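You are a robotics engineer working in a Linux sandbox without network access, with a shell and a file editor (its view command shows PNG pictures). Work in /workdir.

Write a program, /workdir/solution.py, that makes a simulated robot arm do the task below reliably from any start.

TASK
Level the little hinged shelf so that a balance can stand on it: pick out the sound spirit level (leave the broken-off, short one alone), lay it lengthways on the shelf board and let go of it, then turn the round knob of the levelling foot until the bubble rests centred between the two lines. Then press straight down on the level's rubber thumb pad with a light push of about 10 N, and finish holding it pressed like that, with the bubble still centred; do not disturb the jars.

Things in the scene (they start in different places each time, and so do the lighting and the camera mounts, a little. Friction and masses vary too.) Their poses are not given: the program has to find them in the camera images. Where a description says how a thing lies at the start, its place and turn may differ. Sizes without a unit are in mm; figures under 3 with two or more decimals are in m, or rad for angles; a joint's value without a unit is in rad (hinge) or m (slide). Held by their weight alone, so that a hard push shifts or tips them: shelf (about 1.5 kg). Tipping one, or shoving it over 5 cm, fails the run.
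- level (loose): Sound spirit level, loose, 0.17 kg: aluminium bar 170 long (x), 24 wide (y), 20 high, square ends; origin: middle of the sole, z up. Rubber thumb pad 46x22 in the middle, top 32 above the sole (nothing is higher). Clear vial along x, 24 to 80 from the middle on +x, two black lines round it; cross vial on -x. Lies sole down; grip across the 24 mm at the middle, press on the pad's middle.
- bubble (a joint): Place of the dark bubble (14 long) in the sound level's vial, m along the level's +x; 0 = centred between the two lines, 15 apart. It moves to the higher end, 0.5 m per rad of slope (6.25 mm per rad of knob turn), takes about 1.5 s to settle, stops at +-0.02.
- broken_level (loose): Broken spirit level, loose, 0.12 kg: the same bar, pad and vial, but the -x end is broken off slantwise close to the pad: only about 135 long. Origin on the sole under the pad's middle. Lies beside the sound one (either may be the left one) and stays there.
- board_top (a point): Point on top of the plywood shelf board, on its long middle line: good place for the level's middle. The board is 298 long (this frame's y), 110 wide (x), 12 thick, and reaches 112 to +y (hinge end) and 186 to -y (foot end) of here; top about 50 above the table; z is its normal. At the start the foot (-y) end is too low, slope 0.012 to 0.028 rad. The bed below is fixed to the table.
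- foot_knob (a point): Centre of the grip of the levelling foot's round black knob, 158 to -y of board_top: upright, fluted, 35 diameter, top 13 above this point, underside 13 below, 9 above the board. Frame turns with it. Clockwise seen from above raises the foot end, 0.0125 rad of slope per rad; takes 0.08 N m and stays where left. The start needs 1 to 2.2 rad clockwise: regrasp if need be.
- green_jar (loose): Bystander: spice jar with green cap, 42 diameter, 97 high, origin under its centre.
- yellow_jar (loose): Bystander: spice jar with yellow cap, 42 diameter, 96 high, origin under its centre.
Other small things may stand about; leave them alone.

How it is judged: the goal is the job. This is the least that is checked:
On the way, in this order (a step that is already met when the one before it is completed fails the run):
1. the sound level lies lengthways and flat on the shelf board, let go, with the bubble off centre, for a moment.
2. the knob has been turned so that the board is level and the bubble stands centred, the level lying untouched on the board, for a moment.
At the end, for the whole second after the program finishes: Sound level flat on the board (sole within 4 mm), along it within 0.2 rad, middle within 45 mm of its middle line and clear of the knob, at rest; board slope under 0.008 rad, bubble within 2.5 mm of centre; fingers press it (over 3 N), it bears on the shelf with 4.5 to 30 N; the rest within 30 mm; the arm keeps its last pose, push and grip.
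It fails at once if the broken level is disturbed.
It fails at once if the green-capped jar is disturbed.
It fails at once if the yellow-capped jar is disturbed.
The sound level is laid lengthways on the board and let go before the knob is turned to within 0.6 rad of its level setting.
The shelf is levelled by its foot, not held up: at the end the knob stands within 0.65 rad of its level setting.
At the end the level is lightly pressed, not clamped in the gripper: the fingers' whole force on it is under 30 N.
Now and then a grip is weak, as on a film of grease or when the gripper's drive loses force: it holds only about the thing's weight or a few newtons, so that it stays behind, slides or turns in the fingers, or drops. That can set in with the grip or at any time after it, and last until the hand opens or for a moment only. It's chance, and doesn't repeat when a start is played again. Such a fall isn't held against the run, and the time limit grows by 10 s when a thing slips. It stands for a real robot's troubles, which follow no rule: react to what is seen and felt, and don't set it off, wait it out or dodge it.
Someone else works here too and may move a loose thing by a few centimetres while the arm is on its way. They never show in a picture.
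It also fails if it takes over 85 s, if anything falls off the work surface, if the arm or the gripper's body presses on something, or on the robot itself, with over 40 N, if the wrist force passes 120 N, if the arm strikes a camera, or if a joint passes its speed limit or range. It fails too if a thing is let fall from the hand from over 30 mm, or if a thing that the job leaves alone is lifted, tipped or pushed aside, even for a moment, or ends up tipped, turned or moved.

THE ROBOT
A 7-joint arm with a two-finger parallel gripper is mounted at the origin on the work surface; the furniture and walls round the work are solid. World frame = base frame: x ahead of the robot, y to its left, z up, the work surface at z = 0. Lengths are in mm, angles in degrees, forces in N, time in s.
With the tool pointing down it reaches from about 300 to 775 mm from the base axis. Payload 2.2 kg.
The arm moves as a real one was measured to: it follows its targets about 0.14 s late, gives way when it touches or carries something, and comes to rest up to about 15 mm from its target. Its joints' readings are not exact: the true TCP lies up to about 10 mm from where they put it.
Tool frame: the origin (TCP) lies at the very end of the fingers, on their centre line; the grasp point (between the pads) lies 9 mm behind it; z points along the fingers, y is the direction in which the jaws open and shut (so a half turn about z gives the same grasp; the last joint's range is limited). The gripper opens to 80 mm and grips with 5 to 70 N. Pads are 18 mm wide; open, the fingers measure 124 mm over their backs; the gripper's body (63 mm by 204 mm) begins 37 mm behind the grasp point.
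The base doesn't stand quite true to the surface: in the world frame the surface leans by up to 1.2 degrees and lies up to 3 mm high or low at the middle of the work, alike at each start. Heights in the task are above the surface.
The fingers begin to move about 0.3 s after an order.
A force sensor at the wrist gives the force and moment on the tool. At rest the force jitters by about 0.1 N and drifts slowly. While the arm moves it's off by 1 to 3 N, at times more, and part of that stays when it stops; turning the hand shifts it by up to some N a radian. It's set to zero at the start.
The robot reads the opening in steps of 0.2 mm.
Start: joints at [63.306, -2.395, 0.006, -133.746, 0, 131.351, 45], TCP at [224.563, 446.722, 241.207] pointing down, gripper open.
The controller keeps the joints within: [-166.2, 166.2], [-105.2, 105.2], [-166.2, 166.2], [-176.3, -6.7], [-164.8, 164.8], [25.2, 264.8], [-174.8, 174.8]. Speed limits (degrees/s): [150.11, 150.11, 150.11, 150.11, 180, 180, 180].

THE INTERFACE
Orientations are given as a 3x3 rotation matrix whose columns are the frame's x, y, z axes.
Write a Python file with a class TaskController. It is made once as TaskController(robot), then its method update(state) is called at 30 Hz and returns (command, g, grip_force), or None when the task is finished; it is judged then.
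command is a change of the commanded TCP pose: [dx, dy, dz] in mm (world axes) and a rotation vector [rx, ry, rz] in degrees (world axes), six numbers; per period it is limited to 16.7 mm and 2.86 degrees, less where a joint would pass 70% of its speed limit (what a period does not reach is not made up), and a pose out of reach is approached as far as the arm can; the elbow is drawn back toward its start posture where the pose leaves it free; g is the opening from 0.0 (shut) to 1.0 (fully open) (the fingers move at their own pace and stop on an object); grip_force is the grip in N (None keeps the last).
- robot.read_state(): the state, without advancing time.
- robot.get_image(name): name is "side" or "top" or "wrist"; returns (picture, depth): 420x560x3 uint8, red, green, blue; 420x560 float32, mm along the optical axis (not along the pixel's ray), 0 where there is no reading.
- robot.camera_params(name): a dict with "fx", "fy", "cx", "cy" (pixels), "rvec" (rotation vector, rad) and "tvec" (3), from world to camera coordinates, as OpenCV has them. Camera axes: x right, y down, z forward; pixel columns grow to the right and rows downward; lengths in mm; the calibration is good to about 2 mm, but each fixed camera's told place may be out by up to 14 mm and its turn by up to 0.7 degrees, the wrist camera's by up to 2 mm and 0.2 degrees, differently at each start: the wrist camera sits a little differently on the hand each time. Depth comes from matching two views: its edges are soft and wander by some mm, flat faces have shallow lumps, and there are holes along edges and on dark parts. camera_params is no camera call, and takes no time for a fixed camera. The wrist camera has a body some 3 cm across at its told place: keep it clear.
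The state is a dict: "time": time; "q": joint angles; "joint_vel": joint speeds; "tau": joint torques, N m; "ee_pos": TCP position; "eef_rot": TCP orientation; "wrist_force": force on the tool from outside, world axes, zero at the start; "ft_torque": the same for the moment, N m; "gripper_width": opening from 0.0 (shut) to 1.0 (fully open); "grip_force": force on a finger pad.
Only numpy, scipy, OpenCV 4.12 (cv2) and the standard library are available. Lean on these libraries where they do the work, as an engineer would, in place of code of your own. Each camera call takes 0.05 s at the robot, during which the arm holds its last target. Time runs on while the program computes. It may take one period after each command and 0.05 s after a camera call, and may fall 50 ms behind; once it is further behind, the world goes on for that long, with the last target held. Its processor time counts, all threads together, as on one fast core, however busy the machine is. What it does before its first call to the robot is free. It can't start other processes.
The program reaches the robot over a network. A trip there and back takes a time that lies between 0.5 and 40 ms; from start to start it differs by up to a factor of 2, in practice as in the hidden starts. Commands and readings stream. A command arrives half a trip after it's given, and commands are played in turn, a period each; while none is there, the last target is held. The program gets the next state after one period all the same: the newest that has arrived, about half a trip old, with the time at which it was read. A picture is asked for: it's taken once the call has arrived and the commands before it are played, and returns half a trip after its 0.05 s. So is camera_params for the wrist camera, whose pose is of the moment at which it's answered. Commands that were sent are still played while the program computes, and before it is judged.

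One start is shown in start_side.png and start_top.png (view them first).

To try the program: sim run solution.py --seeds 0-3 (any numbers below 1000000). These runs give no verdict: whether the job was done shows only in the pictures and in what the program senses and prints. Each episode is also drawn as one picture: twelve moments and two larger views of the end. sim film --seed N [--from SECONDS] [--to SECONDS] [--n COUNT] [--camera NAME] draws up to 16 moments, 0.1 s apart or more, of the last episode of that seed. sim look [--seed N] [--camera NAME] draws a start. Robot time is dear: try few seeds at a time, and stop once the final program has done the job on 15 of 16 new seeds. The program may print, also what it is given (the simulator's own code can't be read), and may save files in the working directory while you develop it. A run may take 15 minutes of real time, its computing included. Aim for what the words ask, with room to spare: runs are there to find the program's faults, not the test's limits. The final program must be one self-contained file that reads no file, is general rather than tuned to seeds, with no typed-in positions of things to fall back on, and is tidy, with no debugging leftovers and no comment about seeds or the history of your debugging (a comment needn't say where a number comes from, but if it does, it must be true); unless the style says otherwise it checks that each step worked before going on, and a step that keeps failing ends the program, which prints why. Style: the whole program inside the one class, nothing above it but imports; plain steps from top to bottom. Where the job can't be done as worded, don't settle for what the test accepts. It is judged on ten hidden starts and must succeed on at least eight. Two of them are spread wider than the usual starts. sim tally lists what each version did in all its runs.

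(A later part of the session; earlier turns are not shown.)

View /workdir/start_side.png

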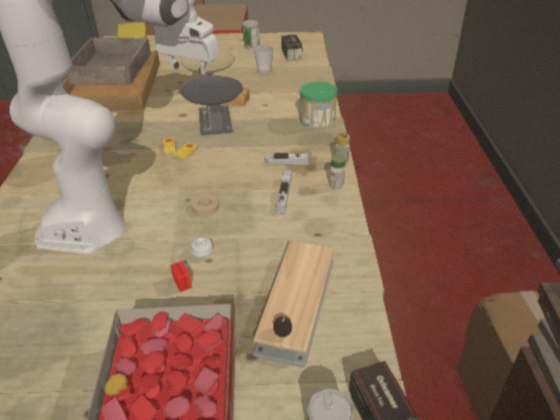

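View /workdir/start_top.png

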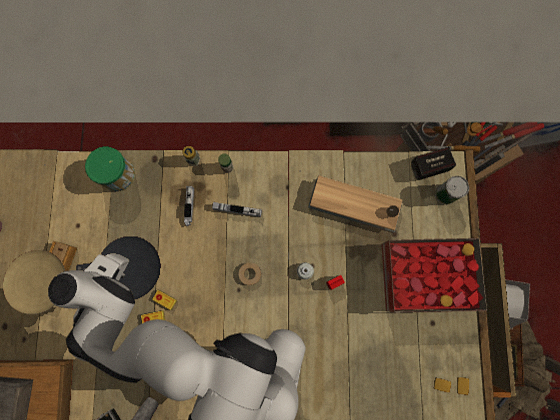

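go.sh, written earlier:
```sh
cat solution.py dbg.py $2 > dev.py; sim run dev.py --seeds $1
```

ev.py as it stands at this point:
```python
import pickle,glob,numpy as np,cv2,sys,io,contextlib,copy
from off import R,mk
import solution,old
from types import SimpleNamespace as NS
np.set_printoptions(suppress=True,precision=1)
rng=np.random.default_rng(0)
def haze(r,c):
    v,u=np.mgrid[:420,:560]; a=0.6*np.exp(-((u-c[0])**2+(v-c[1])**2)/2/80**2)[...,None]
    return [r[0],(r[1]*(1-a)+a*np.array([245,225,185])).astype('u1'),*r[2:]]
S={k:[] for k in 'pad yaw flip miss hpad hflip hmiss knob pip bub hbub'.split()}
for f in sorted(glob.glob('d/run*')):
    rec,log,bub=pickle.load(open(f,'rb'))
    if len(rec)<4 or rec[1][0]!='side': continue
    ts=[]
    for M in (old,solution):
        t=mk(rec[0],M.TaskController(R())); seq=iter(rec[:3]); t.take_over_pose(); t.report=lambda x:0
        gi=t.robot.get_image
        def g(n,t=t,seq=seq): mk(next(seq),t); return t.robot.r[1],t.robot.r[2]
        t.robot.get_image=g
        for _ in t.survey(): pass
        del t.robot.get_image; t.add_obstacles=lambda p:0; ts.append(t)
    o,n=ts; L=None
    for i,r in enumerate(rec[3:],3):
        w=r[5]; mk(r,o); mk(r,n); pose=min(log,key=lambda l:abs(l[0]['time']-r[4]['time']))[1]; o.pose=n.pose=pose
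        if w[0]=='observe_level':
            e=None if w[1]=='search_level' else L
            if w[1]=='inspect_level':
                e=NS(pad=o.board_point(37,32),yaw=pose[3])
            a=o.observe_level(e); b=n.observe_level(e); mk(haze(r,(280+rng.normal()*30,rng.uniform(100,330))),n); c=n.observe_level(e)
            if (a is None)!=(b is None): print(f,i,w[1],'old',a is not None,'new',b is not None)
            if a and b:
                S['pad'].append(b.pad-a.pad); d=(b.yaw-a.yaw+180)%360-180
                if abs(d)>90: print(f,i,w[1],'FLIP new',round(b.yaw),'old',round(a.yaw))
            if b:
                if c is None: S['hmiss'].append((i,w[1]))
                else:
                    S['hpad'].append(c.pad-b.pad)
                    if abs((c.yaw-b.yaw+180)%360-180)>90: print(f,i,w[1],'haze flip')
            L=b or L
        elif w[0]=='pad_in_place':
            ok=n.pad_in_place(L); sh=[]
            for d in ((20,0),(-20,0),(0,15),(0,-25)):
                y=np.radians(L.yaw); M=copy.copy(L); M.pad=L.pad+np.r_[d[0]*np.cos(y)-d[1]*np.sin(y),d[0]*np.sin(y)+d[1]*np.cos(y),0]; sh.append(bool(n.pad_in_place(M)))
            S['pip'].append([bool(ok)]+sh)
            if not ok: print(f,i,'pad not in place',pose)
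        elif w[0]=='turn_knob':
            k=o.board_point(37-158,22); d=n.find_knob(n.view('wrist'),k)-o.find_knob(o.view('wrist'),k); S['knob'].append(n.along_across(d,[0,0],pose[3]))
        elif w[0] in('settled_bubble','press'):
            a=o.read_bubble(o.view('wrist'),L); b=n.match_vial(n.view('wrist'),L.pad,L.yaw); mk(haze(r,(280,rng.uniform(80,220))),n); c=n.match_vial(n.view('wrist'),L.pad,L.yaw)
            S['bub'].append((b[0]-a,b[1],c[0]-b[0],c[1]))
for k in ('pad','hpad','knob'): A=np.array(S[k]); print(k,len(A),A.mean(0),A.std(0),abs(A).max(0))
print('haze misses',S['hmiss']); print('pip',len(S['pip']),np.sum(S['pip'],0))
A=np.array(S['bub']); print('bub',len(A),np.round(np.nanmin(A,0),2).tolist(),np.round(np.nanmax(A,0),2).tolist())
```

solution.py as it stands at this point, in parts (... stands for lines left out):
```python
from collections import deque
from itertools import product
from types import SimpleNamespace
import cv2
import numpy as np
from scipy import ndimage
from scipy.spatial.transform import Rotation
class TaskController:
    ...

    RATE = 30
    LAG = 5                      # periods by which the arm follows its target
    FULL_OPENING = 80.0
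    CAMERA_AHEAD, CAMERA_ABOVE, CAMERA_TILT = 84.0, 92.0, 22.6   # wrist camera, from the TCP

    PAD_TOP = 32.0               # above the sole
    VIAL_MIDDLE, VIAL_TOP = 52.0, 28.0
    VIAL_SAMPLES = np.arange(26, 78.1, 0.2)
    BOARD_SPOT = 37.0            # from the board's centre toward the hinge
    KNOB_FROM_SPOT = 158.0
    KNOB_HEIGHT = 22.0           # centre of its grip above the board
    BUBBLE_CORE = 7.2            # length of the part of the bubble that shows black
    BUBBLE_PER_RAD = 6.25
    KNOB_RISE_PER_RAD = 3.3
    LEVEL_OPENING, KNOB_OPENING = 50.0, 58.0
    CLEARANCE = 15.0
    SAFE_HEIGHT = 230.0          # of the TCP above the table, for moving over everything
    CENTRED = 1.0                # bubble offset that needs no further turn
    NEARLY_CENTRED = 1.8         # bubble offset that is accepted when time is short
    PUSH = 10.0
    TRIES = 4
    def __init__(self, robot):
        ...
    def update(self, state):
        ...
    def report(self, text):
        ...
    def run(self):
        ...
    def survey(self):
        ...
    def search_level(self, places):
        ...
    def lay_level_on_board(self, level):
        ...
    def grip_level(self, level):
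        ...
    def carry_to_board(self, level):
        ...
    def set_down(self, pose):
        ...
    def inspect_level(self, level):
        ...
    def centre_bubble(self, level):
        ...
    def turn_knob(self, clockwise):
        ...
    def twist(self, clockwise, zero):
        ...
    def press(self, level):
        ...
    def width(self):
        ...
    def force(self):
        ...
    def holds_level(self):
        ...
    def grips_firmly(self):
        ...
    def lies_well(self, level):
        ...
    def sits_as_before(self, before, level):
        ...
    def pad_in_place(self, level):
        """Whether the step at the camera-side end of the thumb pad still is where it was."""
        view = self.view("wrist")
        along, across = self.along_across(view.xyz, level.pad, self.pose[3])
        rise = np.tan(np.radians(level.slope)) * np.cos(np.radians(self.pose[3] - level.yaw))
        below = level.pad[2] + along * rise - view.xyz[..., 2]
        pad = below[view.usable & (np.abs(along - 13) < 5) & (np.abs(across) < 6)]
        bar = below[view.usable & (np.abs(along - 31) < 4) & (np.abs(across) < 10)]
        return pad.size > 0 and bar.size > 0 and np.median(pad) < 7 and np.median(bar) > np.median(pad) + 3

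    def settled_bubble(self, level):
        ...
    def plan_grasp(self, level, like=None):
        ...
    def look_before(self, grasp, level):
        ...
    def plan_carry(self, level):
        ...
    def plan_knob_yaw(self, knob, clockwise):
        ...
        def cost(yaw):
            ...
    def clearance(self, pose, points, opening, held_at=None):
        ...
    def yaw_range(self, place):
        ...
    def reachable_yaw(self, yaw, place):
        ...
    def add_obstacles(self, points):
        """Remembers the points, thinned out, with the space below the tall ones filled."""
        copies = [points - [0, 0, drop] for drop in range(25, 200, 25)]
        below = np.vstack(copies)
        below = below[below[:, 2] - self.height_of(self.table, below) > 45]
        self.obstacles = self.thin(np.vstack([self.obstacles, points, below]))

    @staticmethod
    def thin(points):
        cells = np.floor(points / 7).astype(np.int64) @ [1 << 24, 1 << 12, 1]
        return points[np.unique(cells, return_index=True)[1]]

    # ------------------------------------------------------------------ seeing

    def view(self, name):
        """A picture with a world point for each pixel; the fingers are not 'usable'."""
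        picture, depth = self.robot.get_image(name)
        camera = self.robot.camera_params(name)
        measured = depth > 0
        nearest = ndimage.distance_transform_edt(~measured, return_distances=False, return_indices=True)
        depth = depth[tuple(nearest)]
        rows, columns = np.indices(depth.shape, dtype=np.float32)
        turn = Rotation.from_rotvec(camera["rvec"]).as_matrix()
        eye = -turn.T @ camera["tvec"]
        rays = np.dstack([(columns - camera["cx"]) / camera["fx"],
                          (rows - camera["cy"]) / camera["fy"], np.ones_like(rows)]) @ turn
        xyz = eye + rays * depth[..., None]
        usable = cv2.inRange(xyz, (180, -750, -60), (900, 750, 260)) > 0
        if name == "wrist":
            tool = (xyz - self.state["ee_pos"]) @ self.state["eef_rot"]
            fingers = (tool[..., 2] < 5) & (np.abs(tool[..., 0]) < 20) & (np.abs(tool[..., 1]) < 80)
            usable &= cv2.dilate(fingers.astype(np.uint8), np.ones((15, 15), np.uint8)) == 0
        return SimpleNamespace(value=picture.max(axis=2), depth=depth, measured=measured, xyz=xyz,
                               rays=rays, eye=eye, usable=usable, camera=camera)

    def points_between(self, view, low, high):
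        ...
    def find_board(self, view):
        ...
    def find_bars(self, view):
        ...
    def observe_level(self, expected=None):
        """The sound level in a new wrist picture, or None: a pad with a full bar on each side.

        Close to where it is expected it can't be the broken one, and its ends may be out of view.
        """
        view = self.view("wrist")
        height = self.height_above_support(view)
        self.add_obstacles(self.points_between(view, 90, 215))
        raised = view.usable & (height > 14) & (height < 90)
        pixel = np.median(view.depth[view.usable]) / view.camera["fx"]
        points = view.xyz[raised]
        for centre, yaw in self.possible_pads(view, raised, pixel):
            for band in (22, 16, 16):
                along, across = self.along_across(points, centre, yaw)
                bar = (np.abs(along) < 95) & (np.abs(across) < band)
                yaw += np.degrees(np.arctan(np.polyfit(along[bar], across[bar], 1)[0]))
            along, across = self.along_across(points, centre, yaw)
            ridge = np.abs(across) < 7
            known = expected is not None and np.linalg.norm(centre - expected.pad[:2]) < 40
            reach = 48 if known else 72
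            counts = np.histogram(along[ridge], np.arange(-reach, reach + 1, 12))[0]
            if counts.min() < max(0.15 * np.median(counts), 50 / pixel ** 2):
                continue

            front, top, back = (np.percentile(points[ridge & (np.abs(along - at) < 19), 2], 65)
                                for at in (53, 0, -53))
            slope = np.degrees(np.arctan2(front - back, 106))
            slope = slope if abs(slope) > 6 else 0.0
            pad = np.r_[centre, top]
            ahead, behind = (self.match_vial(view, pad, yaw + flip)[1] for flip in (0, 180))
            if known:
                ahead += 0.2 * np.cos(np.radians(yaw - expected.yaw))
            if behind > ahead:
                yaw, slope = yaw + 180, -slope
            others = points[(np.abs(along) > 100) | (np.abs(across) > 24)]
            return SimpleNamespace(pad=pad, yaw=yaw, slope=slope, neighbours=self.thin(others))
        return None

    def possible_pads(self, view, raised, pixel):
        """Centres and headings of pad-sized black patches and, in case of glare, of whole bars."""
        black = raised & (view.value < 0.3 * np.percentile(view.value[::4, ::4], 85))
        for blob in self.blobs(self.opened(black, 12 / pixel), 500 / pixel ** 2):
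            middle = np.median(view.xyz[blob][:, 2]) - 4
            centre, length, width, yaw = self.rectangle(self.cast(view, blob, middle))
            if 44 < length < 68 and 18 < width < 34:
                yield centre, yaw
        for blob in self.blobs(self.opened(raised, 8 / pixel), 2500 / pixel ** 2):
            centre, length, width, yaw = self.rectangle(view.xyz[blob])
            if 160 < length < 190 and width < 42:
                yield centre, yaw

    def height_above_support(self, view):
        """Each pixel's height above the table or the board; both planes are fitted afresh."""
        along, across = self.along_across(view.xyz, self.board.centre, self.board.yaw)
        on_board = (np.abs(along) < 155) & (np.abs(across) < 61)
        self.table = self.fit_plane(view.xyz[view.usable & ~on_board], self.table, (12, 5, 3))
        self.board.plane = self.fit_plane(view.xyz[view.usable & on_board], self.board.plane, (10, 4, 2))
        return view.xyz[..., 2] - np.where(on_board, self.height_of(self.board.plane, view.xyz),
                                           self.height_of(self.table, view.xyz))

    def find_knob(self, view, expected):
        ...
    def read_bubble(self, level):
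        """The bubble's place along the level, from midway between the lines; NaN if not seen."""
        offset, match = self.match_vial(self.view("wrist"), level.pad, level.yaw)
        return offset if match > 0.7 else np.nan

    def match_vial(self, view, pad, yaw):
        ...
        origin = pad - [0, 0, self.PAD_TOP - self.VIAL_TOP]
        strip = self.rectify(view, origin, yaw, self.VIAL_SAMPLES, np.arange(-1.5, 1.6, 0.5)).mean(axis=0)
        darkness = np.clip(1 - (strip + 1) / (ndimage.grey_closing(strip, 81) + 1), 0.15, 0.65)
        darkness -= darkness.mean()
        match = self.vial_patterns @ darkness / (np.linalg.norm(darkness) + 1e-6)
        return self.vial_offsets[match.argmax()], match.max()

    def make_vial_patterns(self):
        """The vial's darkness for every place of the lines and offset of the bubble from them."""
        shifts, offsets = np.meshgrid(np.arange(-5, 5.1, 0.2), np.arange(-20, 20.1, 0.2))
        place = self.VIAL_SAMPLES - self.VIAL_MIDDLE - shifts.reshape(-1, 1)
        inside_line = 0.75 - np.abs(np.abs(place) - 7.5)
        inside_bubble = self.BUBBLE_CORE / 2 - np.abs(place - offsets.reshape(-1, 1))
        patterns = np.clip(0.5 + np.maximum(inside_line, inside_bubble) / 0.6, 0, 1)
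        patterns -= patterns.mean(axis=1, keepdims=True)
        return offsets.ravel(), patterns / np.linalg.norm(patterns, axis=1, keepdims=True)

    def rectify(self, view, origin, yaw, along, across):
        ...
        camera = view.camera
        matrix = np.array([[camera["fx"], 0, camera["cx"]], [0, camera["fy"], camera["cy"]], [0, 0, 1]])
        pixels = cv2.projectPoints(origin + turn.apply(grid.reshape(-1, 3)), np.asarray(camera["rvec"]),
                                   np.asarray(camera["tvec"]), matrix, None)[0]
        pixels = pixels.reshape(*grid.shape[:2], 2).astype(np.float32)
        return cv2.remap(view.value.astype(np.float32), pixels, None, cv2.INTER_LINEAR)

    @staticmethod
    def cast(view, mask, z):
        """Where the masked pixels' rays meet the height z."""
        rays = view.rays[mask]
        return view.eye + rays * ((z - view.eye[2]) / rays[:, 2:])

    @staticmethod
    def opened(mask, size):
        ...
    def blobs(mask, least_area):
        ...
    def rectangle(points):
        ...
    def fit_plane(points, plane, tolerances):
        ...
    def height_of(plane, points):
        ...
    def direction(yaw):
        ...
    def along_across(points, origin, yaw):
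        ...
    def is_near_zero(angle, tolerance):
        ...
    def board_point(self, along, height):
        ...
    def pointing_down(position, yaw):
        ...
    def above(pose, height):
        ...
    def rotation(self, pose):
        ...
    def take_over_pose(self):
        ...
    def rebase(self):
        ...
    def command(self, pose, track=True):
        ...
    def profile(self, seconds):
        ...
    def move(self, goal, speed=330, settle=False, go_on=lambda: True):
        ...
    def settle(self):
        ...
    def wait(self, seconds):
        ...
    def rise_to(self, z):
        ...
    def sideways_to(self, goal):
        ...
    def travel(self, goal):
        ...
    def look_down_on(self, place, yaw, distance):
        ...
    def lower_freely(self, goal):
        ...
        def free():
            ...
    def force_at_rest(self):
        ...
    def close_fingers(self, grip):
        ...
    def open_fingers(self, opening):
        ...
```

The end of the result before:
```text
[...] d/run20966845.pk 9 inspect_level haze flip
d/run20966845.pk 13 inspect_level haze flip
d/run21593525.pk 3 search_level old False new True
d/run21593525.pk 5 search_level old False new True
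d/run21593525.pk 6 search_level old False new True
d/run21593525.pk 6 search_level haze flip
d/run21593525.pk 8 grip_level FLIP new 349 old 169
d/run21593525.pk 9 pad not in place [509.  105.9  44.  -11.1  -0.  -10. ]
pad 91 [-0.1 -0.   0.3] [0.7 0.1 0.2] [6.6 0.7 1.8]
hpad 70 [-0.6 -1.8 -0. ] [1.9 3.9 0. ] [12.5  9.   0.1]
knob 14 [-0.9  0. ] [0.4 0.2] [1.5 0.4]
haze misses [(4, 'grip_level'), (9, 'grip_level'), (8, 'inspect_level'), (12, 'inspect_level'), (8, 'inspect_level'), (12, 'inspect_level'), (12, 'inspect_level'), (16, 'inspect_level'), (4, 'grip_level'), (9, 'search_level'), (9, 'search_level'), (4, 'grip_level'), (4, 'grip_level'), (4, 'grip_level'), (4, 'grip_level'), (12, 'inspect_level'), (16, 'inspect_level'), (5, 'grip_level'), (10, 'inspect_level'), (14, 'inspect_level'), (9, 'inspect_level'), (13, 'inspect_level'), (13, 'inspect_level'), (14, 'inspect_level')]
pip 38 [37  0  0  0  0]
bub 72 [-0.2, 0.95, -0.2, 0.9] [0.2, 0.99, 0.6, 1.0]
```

```bash
cd /workdir; cat > hp.py <<'E'
exec(open('ev.py').read().split("S={k")[0])
out=[]
for f,idx in (('21593525',(3,5,8,14)),('20966825',(3,4,12,13)),('21430646',(3,4,5,10))):
    rec,log,bub=pickle.load(open(f'd/run{f}.pk','rb'))
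    t=mk(rec[0],solution.TaskController(R())); seq=iter(rec[:3]); t.take_over_pose()
    def g(n): mk(next(seq),t); return t.robot.r[1],t.robot.r[2]
    t.robot.get_image=g
    for _ in t.survey(): pass
    del t.robot.get_image; row=[]
    for i in idx:
        mk(rec[i],t); v=t.view('wrist'); h=t.height_above_support(v)
        im=cv2.applyColorMap(np.clip((h-14)*11,0,255).astype('u1'),cv2.COLORMAP_TURBO); im[~v.usable]=0; row.append(im)
        L=t.observe_level()
        if L:
            a,c=t.along_across(v.xyz,L.pad,L.yaw); print(f,i,L.pad,[round(float(np.median(h[(abs(a-x)<3)&(abs(c)<4)&(h>10)])),1) for x in range(-66,70,12)],[round(float(t.match_vial(v,L.pad,L.yaw+k)[1]),2) for k in (0,180)])
    out.append(np.hstack(row))
cv2.imwrite('m.png',np.vstack(out))
E
python3 hp.py 2>&1 | grep -v -i warn
```

View /workdir/m.png

```text
  2.8 s  shelf at [ 465. -102.   45.], heading 89
21593525 3 [493.  109.7  28.1] [32.6, 31.4, 30.4, 20.3, 32.0, 32.3, 32.3, 32.4, 30.9, 30.2, 30.9, 30.5] [0.91, 0.46]
21593525 5 [ 380.8 -460.4   65.4] [32.4, 38.8, 50.8, 64.1, 74.2, 78.0, 77.5, 75.8, 73.5, 75.1, 77.6, 70.4] [0.0, 0.0]
21593525 8 [502.8 108.2  29.1] [32.4, 29.2, 31.7, 30.0, 22.7, 32.3, 32.4, 32.3, 31.7, 30.8, 31.2, 31.2] [0.74, 0.66]
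21593525 14 [463.7 -66.3  79.3] [31.6, 31.4, 31.5, 20.3, 32.0, 32.0, 32.0, 31.9, 30.7, 31.1, 30.6, 30.5] [0.98, 0.63]
  2.9 s  shelf at [553. -94.  44.], heading 80
20966825 3 [510.8 405.1  27.5] [32.1, 31.2, 316.0, 310.2, 32.0, 32.2, 32.3, 32.4, 30.4, 30.5, 30.7, 30.6] [0.96, 0.46]
20966825 4 [511.2 405.2  27.9] [32.0, 31.6, 31.6, 20.4, 31.8, 32.1, 32.1, 32.0, 30.6, 31.0, 31.2, 30.5] [0.98, 0.61]
20966825 12 [515.9 123.   51.3] [36.0, 36.8, 308.9, 315.1, 48.5, 52.7, 54.9, 57.8, 59.7, 62.9, 65.6, 69.3] [0.8, 0.51]
  3.0 s  shelf at [ 516. -194.   45.], heading 95
21430646 3 [581.2 312.8  26.3] [31.5, 31.2, 31.5, 20.3, 32.3, 32.0, 31.8, 31.9, 302.4, 31.4, 30.5, 31.0] [0.99, 0.56]
21430646 4 [568.1 341.6  24.8] [31.1, 31.5, 31.7, 20.1, 32.2, 32.0, 32.1, 32.0, 30.8, 30.9, 30.9, 30.2] [0.98, 0.66]
21430646 5 [567.9 341.4  24.6] [31.4, 31.5, 32.0, 20.2, 32.0, 31.9, 32.0, 32.0, 30.6, 30.8, 30.9, 30.6] [0.98, 0.65]
21430646 10 [ 511.4 -154.    79.5] [31.8, 31.4, 31.8, 20.4, 31.8, 32.0, 32.1, 32.0, 30.4, 31.0, 30.5, 30.6] [0.99, 0.62]
```

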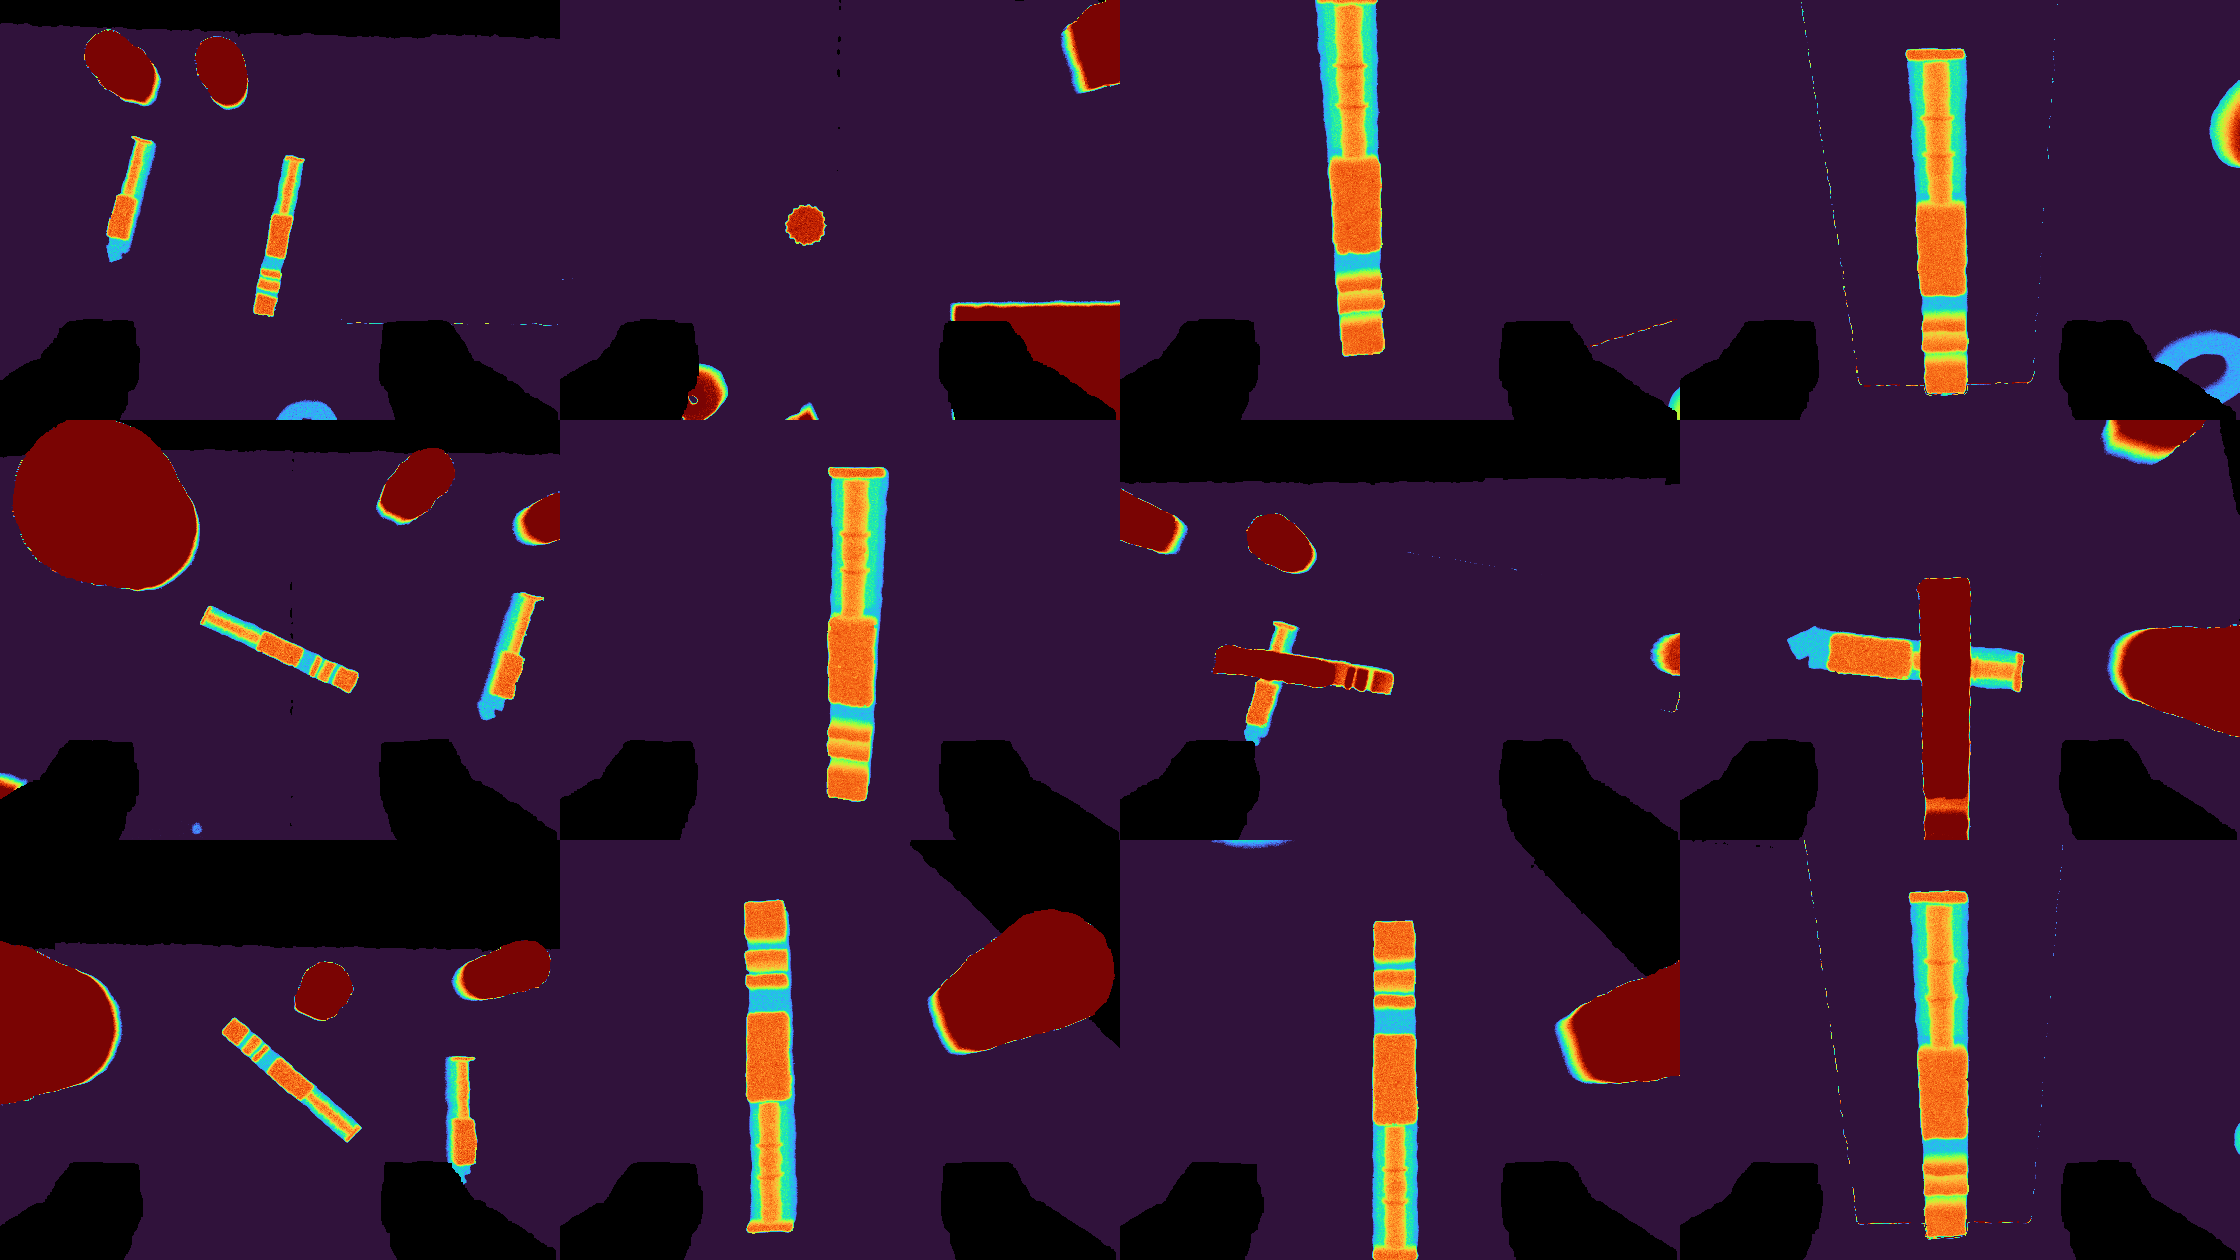

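```bash
cd /workdir; python3 - <<'E'
exec(open('ed.py').read())
between("    def possible_pads","    def height_above_support",'''    def possible_pads(self, view, height, raised):
        """Centres and headings of pad-sized plateaus and, for a level askew, black patches."""
        plateau = raised & (np.abs(height - self.PAD_TOP) < 5)
        black = raised & (view.value < 0.3 * np.percentile(view.value[::4, ::4], 85))
        for mask in (plateau, black):
            if not mask.any():
                continue
            pixel = np.median(view.depth[mask]) / view.camera["fx"]
            for blob in self.blobs(self.opened(mask, 14 / pixel), 350 / pixel ** 2):
                centre, length, width, yaw = self.rectangle(view.xyz[blob])
                if 38 < length < 60 and 16 < width < 32:
                    yield centre, yaw

''')
rep("self.possible_pads(view, raised, pixel)","self.possible_pads(view, height, raised)")
rep("52.0, 28.0","52.0, 31.0")
between("    @staticmethod\n    def cast","    @staticmethod\n    def opened","")
rep("                               rays=rays, eye=eye, usable=usable, camera=camera)","                               usable=usable, camera=camera)")
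rep("bar = below[view.usable & (np.abs(along - 31) < 4) & (np.abs(across) < 10)]","bar = below[view.usable & (np.abs(along - 30) < 4) & (np.abs(np.abs(across) - 8) < 3)]")
save()
E
python3 ev.py
```

```text
d/run20371741.pk 3 search_level haze flip
d/run20438771.pk 4 grip_level FLIP new 74 old 254
d/run20438771.pk 4 grip_level haze flip
d/run21593525.pk 3 search_level old False new True
d/run21593525.pk 6 search_level old False new True
d/run21593525.pk 6 search_level haze flip
d/run21593525.pk 8 grip_level FLIP new 349 old 169
pad 92 [-0.   0.3  0.3] [0.7 1.  0.2] [3.1 3.4 1.9]
hpad 94 [-0. -0. -0.] [0. 0. 0.] [0.  0.1 0. ]
knob 14 [-0.9  0. ] [0.4 0.2] [1.5 0.4]
haze misses []
pip 38 [38 26  0  0  0]
bub 72 [-0.4, 0.96, -0.2, 0.9] [0.6, 1.0, 0.6, 0.99]
```

```bash
cd /workdir; python3 - <<'E'
exec(open('ed.py').read())
between("            pad = np.r_[centre, top]\n","            others = points",'''
            # The bar's edges are low beside the vial and high at the other end.
            edges = np.abs(np.abs(across) - 9) < 2.5
            high = edges & (points[:, 2] > top + along * np.tan(np.radians(slope)) - 5)
            ahead, behind = (np.sum(high & end) / (np.sum(edges & end) + 1)
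                             for end in (np.abs(along - at) < 19 for at in (57, -57)))
            if ahead > behind:
                yaw, slope = yaw + 180, -slope
''')
rep("SimpleNamespace(pad=pad, yaw=yaw, slope=slope, neighbours=self.thin(others))","SimpleNamespace(pad=np.r_[centre, top], yaw=yaw, slope=slope,\n                                   neighbours=self.thin(others))")
rep("(np.abs(along - 13) < 5) & (np.abs(across) < 6)]","(np.abs(along - 13) < 5) & (np.abs(np.abs(across) - 7) < 2)]")
save()
s=open('ev.py').read()
rep("S['pad'].append(b.pad-a.pad);","S['pad'].append(b.pad-a.pad); w[1]=='inspect_level' and S['miss'].append(np.r_[n.along_across(b.pad,a.pad,pose[3])]);")
rep("('pad','hpad','knob')","('pad','miss','hpad','knob')")
open('ev.py','w').write(s)
E
python3 ev.py
```

```text
d/run21593525.pk 3 search_level old False new True
d/run21593525.pk 6 search_level old False new True
d/run21593525.pk 8 grip_level FLIP new 349 old 169
pad 92 [-0.   0.3  0.3] [0.7 1.  0.2] [3.1 3.4 1.9]
miss 30 [1.3 0.1] [0.6 0.2] [3.3 0.5]
hpad 94 [-0. -0. -0.] [0. 0. 0.] [0.  0.1 0. ]
knob 14 [-0.9  0. ] [0.4 0.2] [1.5 0.4]
haze misses []
pip 38 [38  0  0 38  0]
bub 72 [-0.4, 0.96, -0.2, 0.9] [0.6, 1.0, 0.6, 0.99]
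```

```bash
cd /workdir; python3 - <<'E'
exec(open('ed.py').read())
rep("        return pad.size > 0 and bar.size > 0 and np.median(pad) < 7 and np.median(bar) > np.median(pad) + 3","        return (pad.size > 0 and bar.size > 0
                and np.percentile(pad, 70) < 7 and np.median(bar) > np.median(pad) + 3)".replace("\\\n","\n")) if 0 else None
E
python3 - <<'E'
exec(open('/workdir/ed.py').read())
rep("        return pad.size > 0 and bar.size > 0 and np.median(pad) < 7 and np.median(bar) > np.median(pad) + 3","        return (pad.size > 0 and bar.size > 0\n                and np.percentile(pad, 70) < 7 and np.median(bar) > np.median(pad) + 3)")
save()
E
python3 ev.py | tail -2; python3 - <<'E'
exec(open('/workdir/ed.py').read())
between('        offset, match = self.match_vial','    def make_vial_patterns','''        origin = level.pad - [0, 0, self.PAD_TOP - self.VIAL_TOP]
        strip = self.rectify(self.view("wrist"), origin, level.yaw,
                             self.VIAL_SAMPLES, np.arange(-1.5, 1.6, 0.5)).mean(axis=0)
        darkness = np.clip(1 - (strip + 1) / (ndimage.grey_closing(strip, 81) + 1), 0.15, 0.65)
        darkness -= darkness.mean()
        match = self.vial_patterns @ darkness / (np.linalg.norm(darkness) + 1e-6)
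        return self.vial_offsets[match.argmax()] if match.max() > 0.7 else np.nan

''')
save()
E
python3 -c "import solution"; awk 'length>110' solution.py; grep -n "dark_limit\|self.cast\|match_vial\|view.eye\|view.rays" solution.py; sed -n '/def view/,/def points_between/p' solution.py; sim run solution.py --seeds 3000-3007 | tee f1.txt | grep -v printed
```

```text
pip 38 [38  0  0  0  0]
bub 72 [-0.4, 0.96, -0.2, 0.9] [0.6, 1.0, 0.6, 0.99]
    def view(self, name):
        """A picture with a world point for each pixel; the fingers are not 'usable'."""
        picture, depth = self.robot.get_image(name)
        camera = self.robot.camera_params(name)
        measured = depth > 0
        nearest = ndimage.distance_transform_edt(~measured, return_distances=False, return_indices=True)
        depth = depth[tuple(nearest)]
        rows, columns = np.indices(depth.shape, dtype=np.float32)
        turn = Rotation.from_rotvec(camera["rvec"]).as_matrix()
        eye = -turn.T @ camera["tvec"]
        rays = np.dstack([(columns - camera["cx"]) / camera["fx"],
                          (rows - camera["cy"]) / camera["fy"], np.ones_like(rows)]) @ turn
        xyz = eye + rays * depth[..., None]
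        usable = cv2.inRange(xyz, (180, -750, -60), (900, 750, 260)) > 0
        if name == "wrist":
            tool = (xyz - self.state["ee_pos"]) @ self.state["eef_rot"]
            fingers = (tool[..., 2] < 5) & (np.abs(tool[..., 0]) < 20) & (np.abs(tool[..., 1]) < 80)
            usable &= cv2.dilate(fingers.astype(np.uint8), np.ones((15, 15), np.uint8)) == 0
        return SimpleNamespace(value=picture.max(axis=2), depth=depth, measured=measured, xyz=xyz,
                               usable=usable, camera=camera)

    def points_between(self, view, low, high):
seed 3000: ran (47.22 s, 0.21 s of it while the program computed)
  peaks (forces smoothed over 0.04 s; joint_speed as a share of its limit): {'wrist_N': 11.54, 'joint_speed': 0.65}; upsets: ['level was moved 17 mm at 6.9 s']
      3.3 s  shelf at [ 589. -279.   43.], heading 79
      5.8 s  sound level at [447. 243.  27.], heading 254
     23.1 s  level set down on the board
     26.9 s  bubble -11.8 mm off centre
     36.8 s  knob turned 108 degrees clockwise
     40.2 s  bubble -0.2 mm off centre
     45.9 s  pressing with 9.9 N, bubble -0.0 mm off centre
     45.9 s  done
seed 3001: ran (41.68 s, 0.17 s of it while the program computed)
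  peaks (forces smoothed over 0.04 s; joint_speed as a share of its limit): {'wrist_N': 12.62, 'joint_speed': 0.61}
      2.6 s  shelf at [467. -40.  47.], heading 96
      4.5 s  sound level at [582. 228.  29.], heading 146
     20.9 s  level set down on the board
     22.3 s  bubble +11.2 mm off centre
     31.8 s  knob turned 103 degrees clockwise
     35.2 s  bubble -0.0 mm off centre
     40.3 s  pressing with 9.7 N, bubble -0.0 mm off centre
     40.3 s  done
seed 3002: ran (45.75 s, 0.32 s of it while the program computed)
  peaks (forces smoothed over 0.04 s; joint_speed as a share of its limit): {'wrist_N': 11.81, 'joint_speed': 0.71}
      2.6 s  shelf at [508. -56.  45.], heading 86
      5.1 s  sound level at [486. 437.  28.], heading 284
     21.9 s  level set down on the board
     25.6 s  bubble -12.8 mm off centre
     35.9 s  knob turned 117 degrees clockwise
     39.2 s  bubble -0.2 mm off centre
     44.4 s  pressing with 9.5 N, bubble -0.2 mm off centre
     44.4 s  done
seed 3003: ran (39.71 s, 0.15 s of it while the program computed)
  peaks (forces smoothed over 0.04 s; joint_speed as a share of its limit): {'wrist_N': 12.76, 'joint_speed': 0.45}
      2.8 s  shelf at [500. -95.  45.], heading 96
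      5.1 s  sound level at [492. 342.  27.], heading 336
     19.7 s  level set down on the board
     21.1 s  bubble -7.4 mm off centre
     29.9 s  knob turned 68 degrees clockwise
     33.2 s  bubble -0.4 mm off centre
     38.4 s  pressing with 9.7 N, bubble -0.2 mm off centre
     38.4 s  done
seed 3004: ran (43.01 s, 0.29 s of it while the program computed)
  peaks (forces smoothed over 0.04 s; joint_speed as a share of its limit): {'wrist_N': 12.24, 'joint_speed': 0.5}
      2.5 s  shelf at [530.   9.  44.], heading 92
      4.2 s  sound level at [491. 260.  27.], heading 194
     19.2 s  level set down on the board
     22.9 s  bubble -11.6 mm off centre
     33.0 s  knob turned 106 degrees clockwise
     36.2 s  bubble -0.4 mm off centre
     41.7 s  pressing with 9.9 N, bubble -0.2 mm off centre
     41.7 s  done
seed 3005: ran (46.67 s, 0.25 s of it while the program computed)
  peaks (forces smoothed over 0.04 s; joint_speed as a share of its limit): {'wrist_N': 12.35, 'joint_speed': 0.7}; upsets: ['level was moved 35 mm at 7.5 s']
      3.0 s  shelf at [ 528. -164.   46.], heading 96
      5.3 s  sound level at [447. 288.  30.], heading 268
     23.4 s  level set down on the board
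     27.2 s  bubble -11.4 mm off centre
     36.9 s  knob turned 105 degrees clockwise
     40.2 s  bubble -0.4 mm off centre
     45.3 s  pressing with 9.6 N, bubble -0.2 mm off centre
     45.3 s  done
seed 3006: ran (51.13 s, 0.62 s of it while the program computed)
  peaks (forces smoothed over 0.04 s; joint_speed as a share of its limit): {'wrist_N': 10.38, 'joint_speed': 0.55}; upsets: ['level was moved 27 mm at 7.4 s']
      3.2 s  shelf at [ 568. -242.   45.], heading 84
      5.6 s  sound level at [579. 238.  26.], heading 77
      9.8 s  the level is not where it was seen
     12.0 s  sound level at [599. 256.  26.], heading 77
     31.0 s  level set down on the board
     32.5 s  bubble +7.8 mm off centre
     41.4 s  knob turned 72 degrees clockwise
     44.8 s  bubble -0.0 mm off centre
     49.8 s  pressing with 9.3 N, bubble +0.4 mm off centre
     49.8 s  done
seed 3007: ran (40.53 s, 0.24 s of it while the program computed)
  peaks (forces smoothed over 0.04 s; joint_speed as a share of its limit): {'wrist_N': 10.31, 'joint_speed': 0.47}; upsets: ['level was moved 22 mm at 6.7 s']
      3.1 s  shelf at [ 629. -181.   46.], heading 95
      5.1 s  sound level at [485. 143.  29.], heading 30
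     20.2 s  level set down on the board
     21.7 s  bubble +6.8 mm off centre
     30.3 s  knob turned 62 degrees clockwise
     33.6 s  bubble -0.0 mm off centre
     39.2 s  pressing with 9.3 N, bubble +0.2 mm off centre
     39.2 s  done
seed 3000 drawn, picture: /workdir/pics/film_68_3000.png
seed 3001 drawn, picture: /workdir/pics/film_68_3001.png
seed 3002 drawn, picture: /workdir/pics/film_68_3002.png
seed 3003 drawn, picture: /workdir/pics/film_68_3003.png
seed 3004 drawn, picture: /workdir/pics/film_68_3004.png
seed 3005 drawn, picture: /workdir/pics/film_68_3005.png
seed 3006 drawn, picture: /workdir/pics/film_68_3006.png
seed 3007 drawn, picture: /workdir/pics/film_68_3007.png
8 run
  File "<stdin>", line 2
    rep("        return pad.size > 0 and bar.size > 0 and np.median(pad) < 7 and np.median(bar) > np.median(pad) + 3","        return (pad.size > 0 and bar.size > 0
                                                                                                                      ^
SyntaxError: unterminated string literal (detected at line 2)
```

```bash
cd /workdir; sim run solution.py --seeds 3008-3015 | tee f2.txt | grep -v -e printed -e drawn; sim tally | tail -3; python3 -c "
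import cv2,numpy as np
F=[l.split()[-1] for f in ('f1.txt','f2.txt') for l in open(f) if 'drawn' in l]
I=[cv2.resize(cv2.imread(f)[675:],None,fx=.55,fy=.55,interpolation=cv2.INTER_AREA) for f in F]
I+=[I[0]*0]*2
cv2.imwrite('m.png',np.vstack([np.hstack(I[k:k+3]) for k in range(0,18,3)]))"
```

View /workdir/m.png

```text
seed 3008: ran (48.1 s, 0.25 s of it while the program computed)
  peaks (forces smoothed over 0.04 s; joint_speed as a share of its limit): {'wrist_N': 11.77, 'joint_speed': 0.52}; upsets: ['level was moved 26 mm at 6.5 s']
      3.0 s  shelf at [ 551. -150.   45.], heading 98
      5.2 s  sound level at [624. 231.  27.], heading 60
      9.5 s  the level is not where it was seen
     12.2 s  sound level at [625. 258.  27.], heading 60
     27.1 s  level set down on the board
     28.5 s  bubble +11.2 mm off centre
     38.0 s  knob turned 103 degrees clockwise
     41.4 s  bubble -0.2 mm off centre
     46.8 s  pressing with 9.7 N, bubble -0.0 mm off centre
     46.8 s  done
seed 3009: ran (44.33 s, 0.32 s of it while the program computed)
  peaks (forces smoothed over 0.04 s; joint_speed as a share of its limit): {'wrist_N': 12.15, 'joint_speed': 0.71}; upsets: ['level was moved 21 mm at 5.4 s']
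      2.8 s  shelf at [ 581. -102.   43.], heading 73
      4.8 s  sound level at [544. 235.  25.], heading 167
     21.5 s  level set down on the board
     25.2 s  bubble -8.0 mm off centre
     34.3 s  knob turned 73 degrees clockwise
     37.6 s  bubble -0.2 mm off centre
     43.0 s  pressing with 10.2 N, bubble -0.2 mm off centre
     43.0 s  done
seed 3010: ran (41.11 s, 0.12 s of it while the program computed)
  peaks (forces smoothed over 0.04 s; joint_speed as a share of its limit): {'wrist_N': 11.6, 'joint_speed': 0.61}; upsets: ['level was moved 18 mm at 5.7 s']
      2.8 s  shelf at [ 534. -116.   46.], heading 75
      4.6 s  sound level at [516. 188.  28.], heading 110
     21.0 s  level set down on the board
     22.4 s  bubble +6.6 mm off centre
     31.1 s  knob turned 61 degrees clockwise
     34.5 s  bubble +0.2 mm off centre
     39.8 s  pressing with 9.2 N, bubble +0.6 mm off centre
     39.8 s  done
seed 3011: ran (45.26 s, 0.21 s of it while the program computed)
  peaks (forces smoothed over 0.04 s; joint_speed as a share of its limit): {'wrist_N': 12.14, 'joint_speed': 0.65}; upsets: ['level was moved 27 mm at 6.0 s']
      3.0 s  shelf at [ 512. -156.   46.], heading 91
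      5.2 s  sound level at [474. 264.  29.], heading 254
     21.8 s  level set down on the board
     25.6 s  bubble -12.0 mm off centre
     35.5 s  knob turned 110 degrees clockwise
     38.8 s  bubble -0.6 mm off centre
     43.9 s  pressing with 9.8 N, bubble -0.4 mm off centre
     43.9 s  done
seed 3012: ran (46.0 s, 0.15 s of it while the program computed)
  peaks (forces smoothed over 0.04 s; joint_speed as a share of its limit): {'wrist_N': 11.38, 'joint_speed': 0.56}
      2.9 s  shelf at [ 458. -173.   47.], heading 85
      5.2 s  sound level at [407. 247.  30.], heading 237
     21.3 s  level set down on the board
     25.1 s  bubble -7.8 mm off centre
     35.5 s  knob turned 72 degrees clockwise
     39.5 s  bubble -0.0 mm off centre
     44.6 s  pressing with 9.2 N, bubble -0.0 mm off centre
     44.6 s  done
seed 3013: ran (39.49 s, 0.06 s of it while the program computed)
  peaks (forces smoothed over 0.04 s; joint_speed as a share of its limit): {'wrist_N': 12.38, 'joint_speed': 0.55}
      2.7 s  shelf at [ 423. -133.   44.], heading 78
      4.8 s  sound level at [499. 246.  27.], heading 360
     19.4 s  level set down on the board
     20.8 s  bubble -9.8 mm off centre
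     30.2 s  knob turned 90 degrees clockwise
     33.5 s  bubble -0.0 mm off centre
     38.1 s  pressing with 9.4 N, bubble +0.2 mm off centre
     38.1 s  done
seed 3014: ran (41.44 s, 0.05 s of it while the program computed)
  peaks (forces smoothed over 0.04 s; joint_speed as a share of its limit): {'wrist_N': 11.06, 'joint_speed': 0.39}; upsets: ['level was moved 22 mm at 6.3 s']
      3.0 s  shelf at [ 460. -219.   47.], heading 106
      5.4 s  sound level at [562. 231.  28.], heading 292
     21.5 s  level set down on the board
     23.0 s  bubble -6.6 mm off centre
     31.6 s  knob turned 61 degrees clockwise
     34.9 s  bubble -0.0 mm off centre
     40.1 s  pressing with 9.3 N, bubble -0.0 mm off centre
     40.1 s  done
seed 3015: ran (45.6 s, 0.99 s of it while the program computed)
  peaks (forces smoothed over 0.04 s; joint_speed as a share of its limit): {'wrist_N': 12.48, 'joint_speed': 0.7}; upsets: ['level was moved 17 mm at 6.0 s']
      2.7 s  shelf at [ 490. -107.   45.], heading 84
      5.1 s  sound level at [467. 367.  28.], heading 232
     23.5 s  level set down on the board
     25.3 s  bubble +13.4 mm off centre
     35.2 s  knob turned 123 degrees clockwise
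     38.9 s  bubble -0.0 mm off centre
     44.2 s  pressing with 9.6 N, bubble +0.2 mm off centre
     44.2 s  done
8 run
version 16, solution.py: 8 runs, on seeds 2000-2007; peak wrist force 16 N, highest fall 0 mm, largest shift of a thing to be left alone 0 mm
version 17, dev.py: 1 runs, on seeds 2000; peak wrist force 6 N, highest fall 0 mm, largest shift of a thing to be left alone 0 mm
version 18, solution.py as it stands: 16 runs, on seeds 3000-3015; peak wrist force 13 N, highest fall 0 mm, largest shift of a thing to be left alone 0 mm
```

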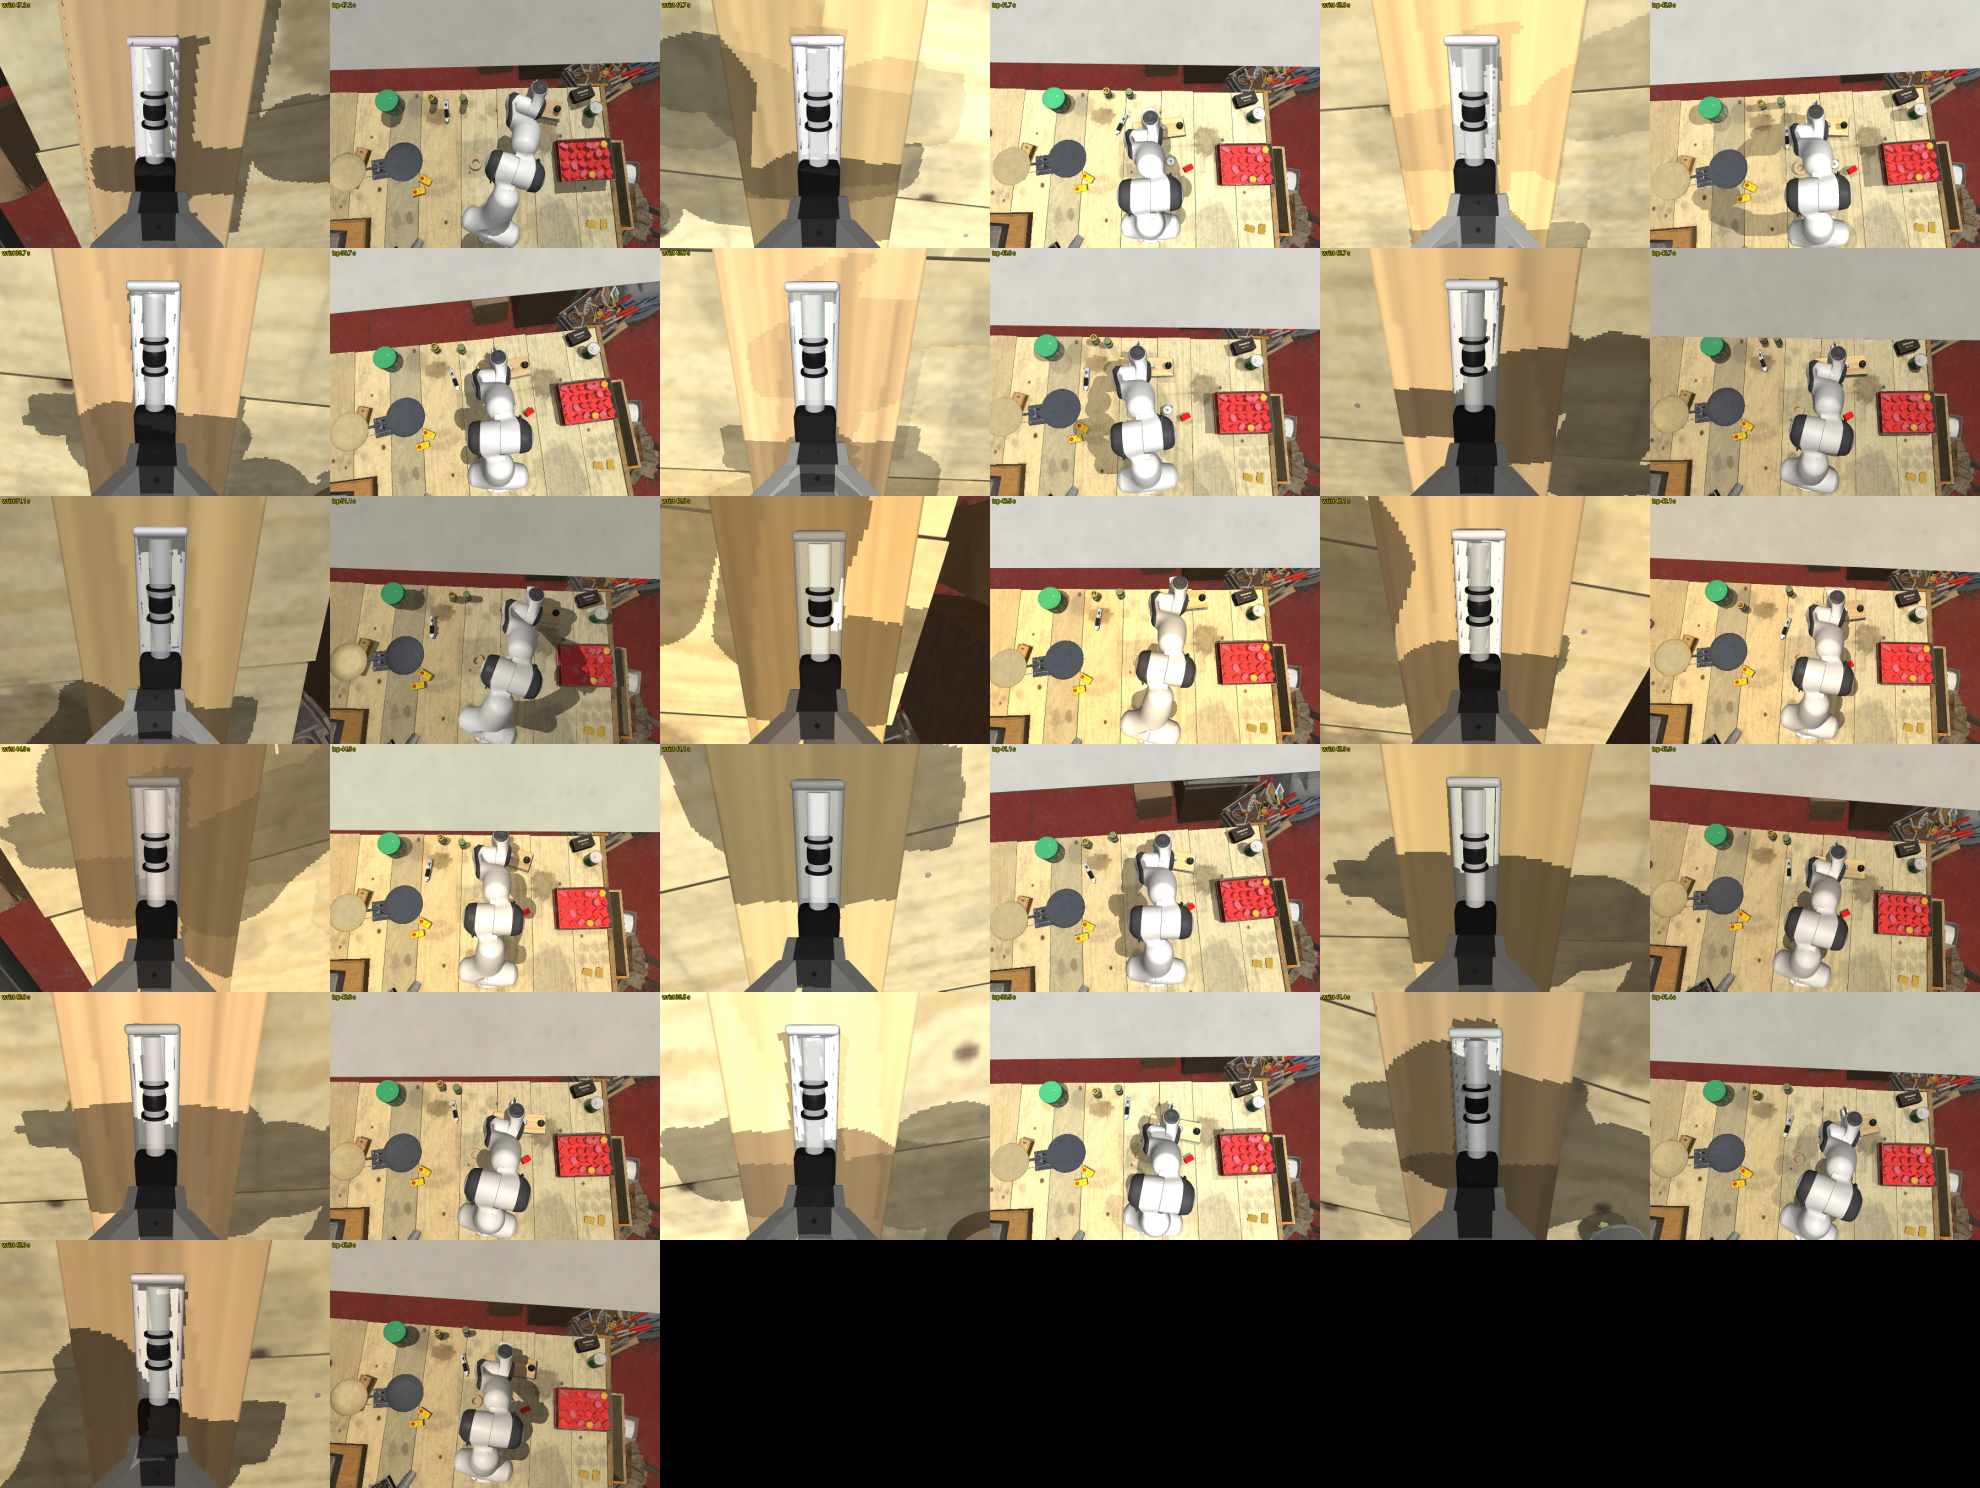

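```bash
cd /workdir; rm -rf d __pycache__ a.png m.png m2.png looks.txt o.txt f1.txt f2.txt go.sh probe.py probe2.py probe3.py v.py v2.py v3.py z.py w.py fk.py off.py ob.py mc.py mg.py t2.py tl.py show.py gf.py hp.py ev.py ed.py dbg.py dev.py drop.py drop2.py stop.py planonly.py old.py; ls; grep -n -i "seed\|pickle\|open(" solution.py; sim tally | tail -1
```

```text
pics
solution.py
start_side.png
start_top.png
version 18, solution.py as it stands: 16 runs, on seeds 3000-3015; peak wrist force 13 N, highest fall 0 mm, largest shift of a thing to be left alone 0 mm
```

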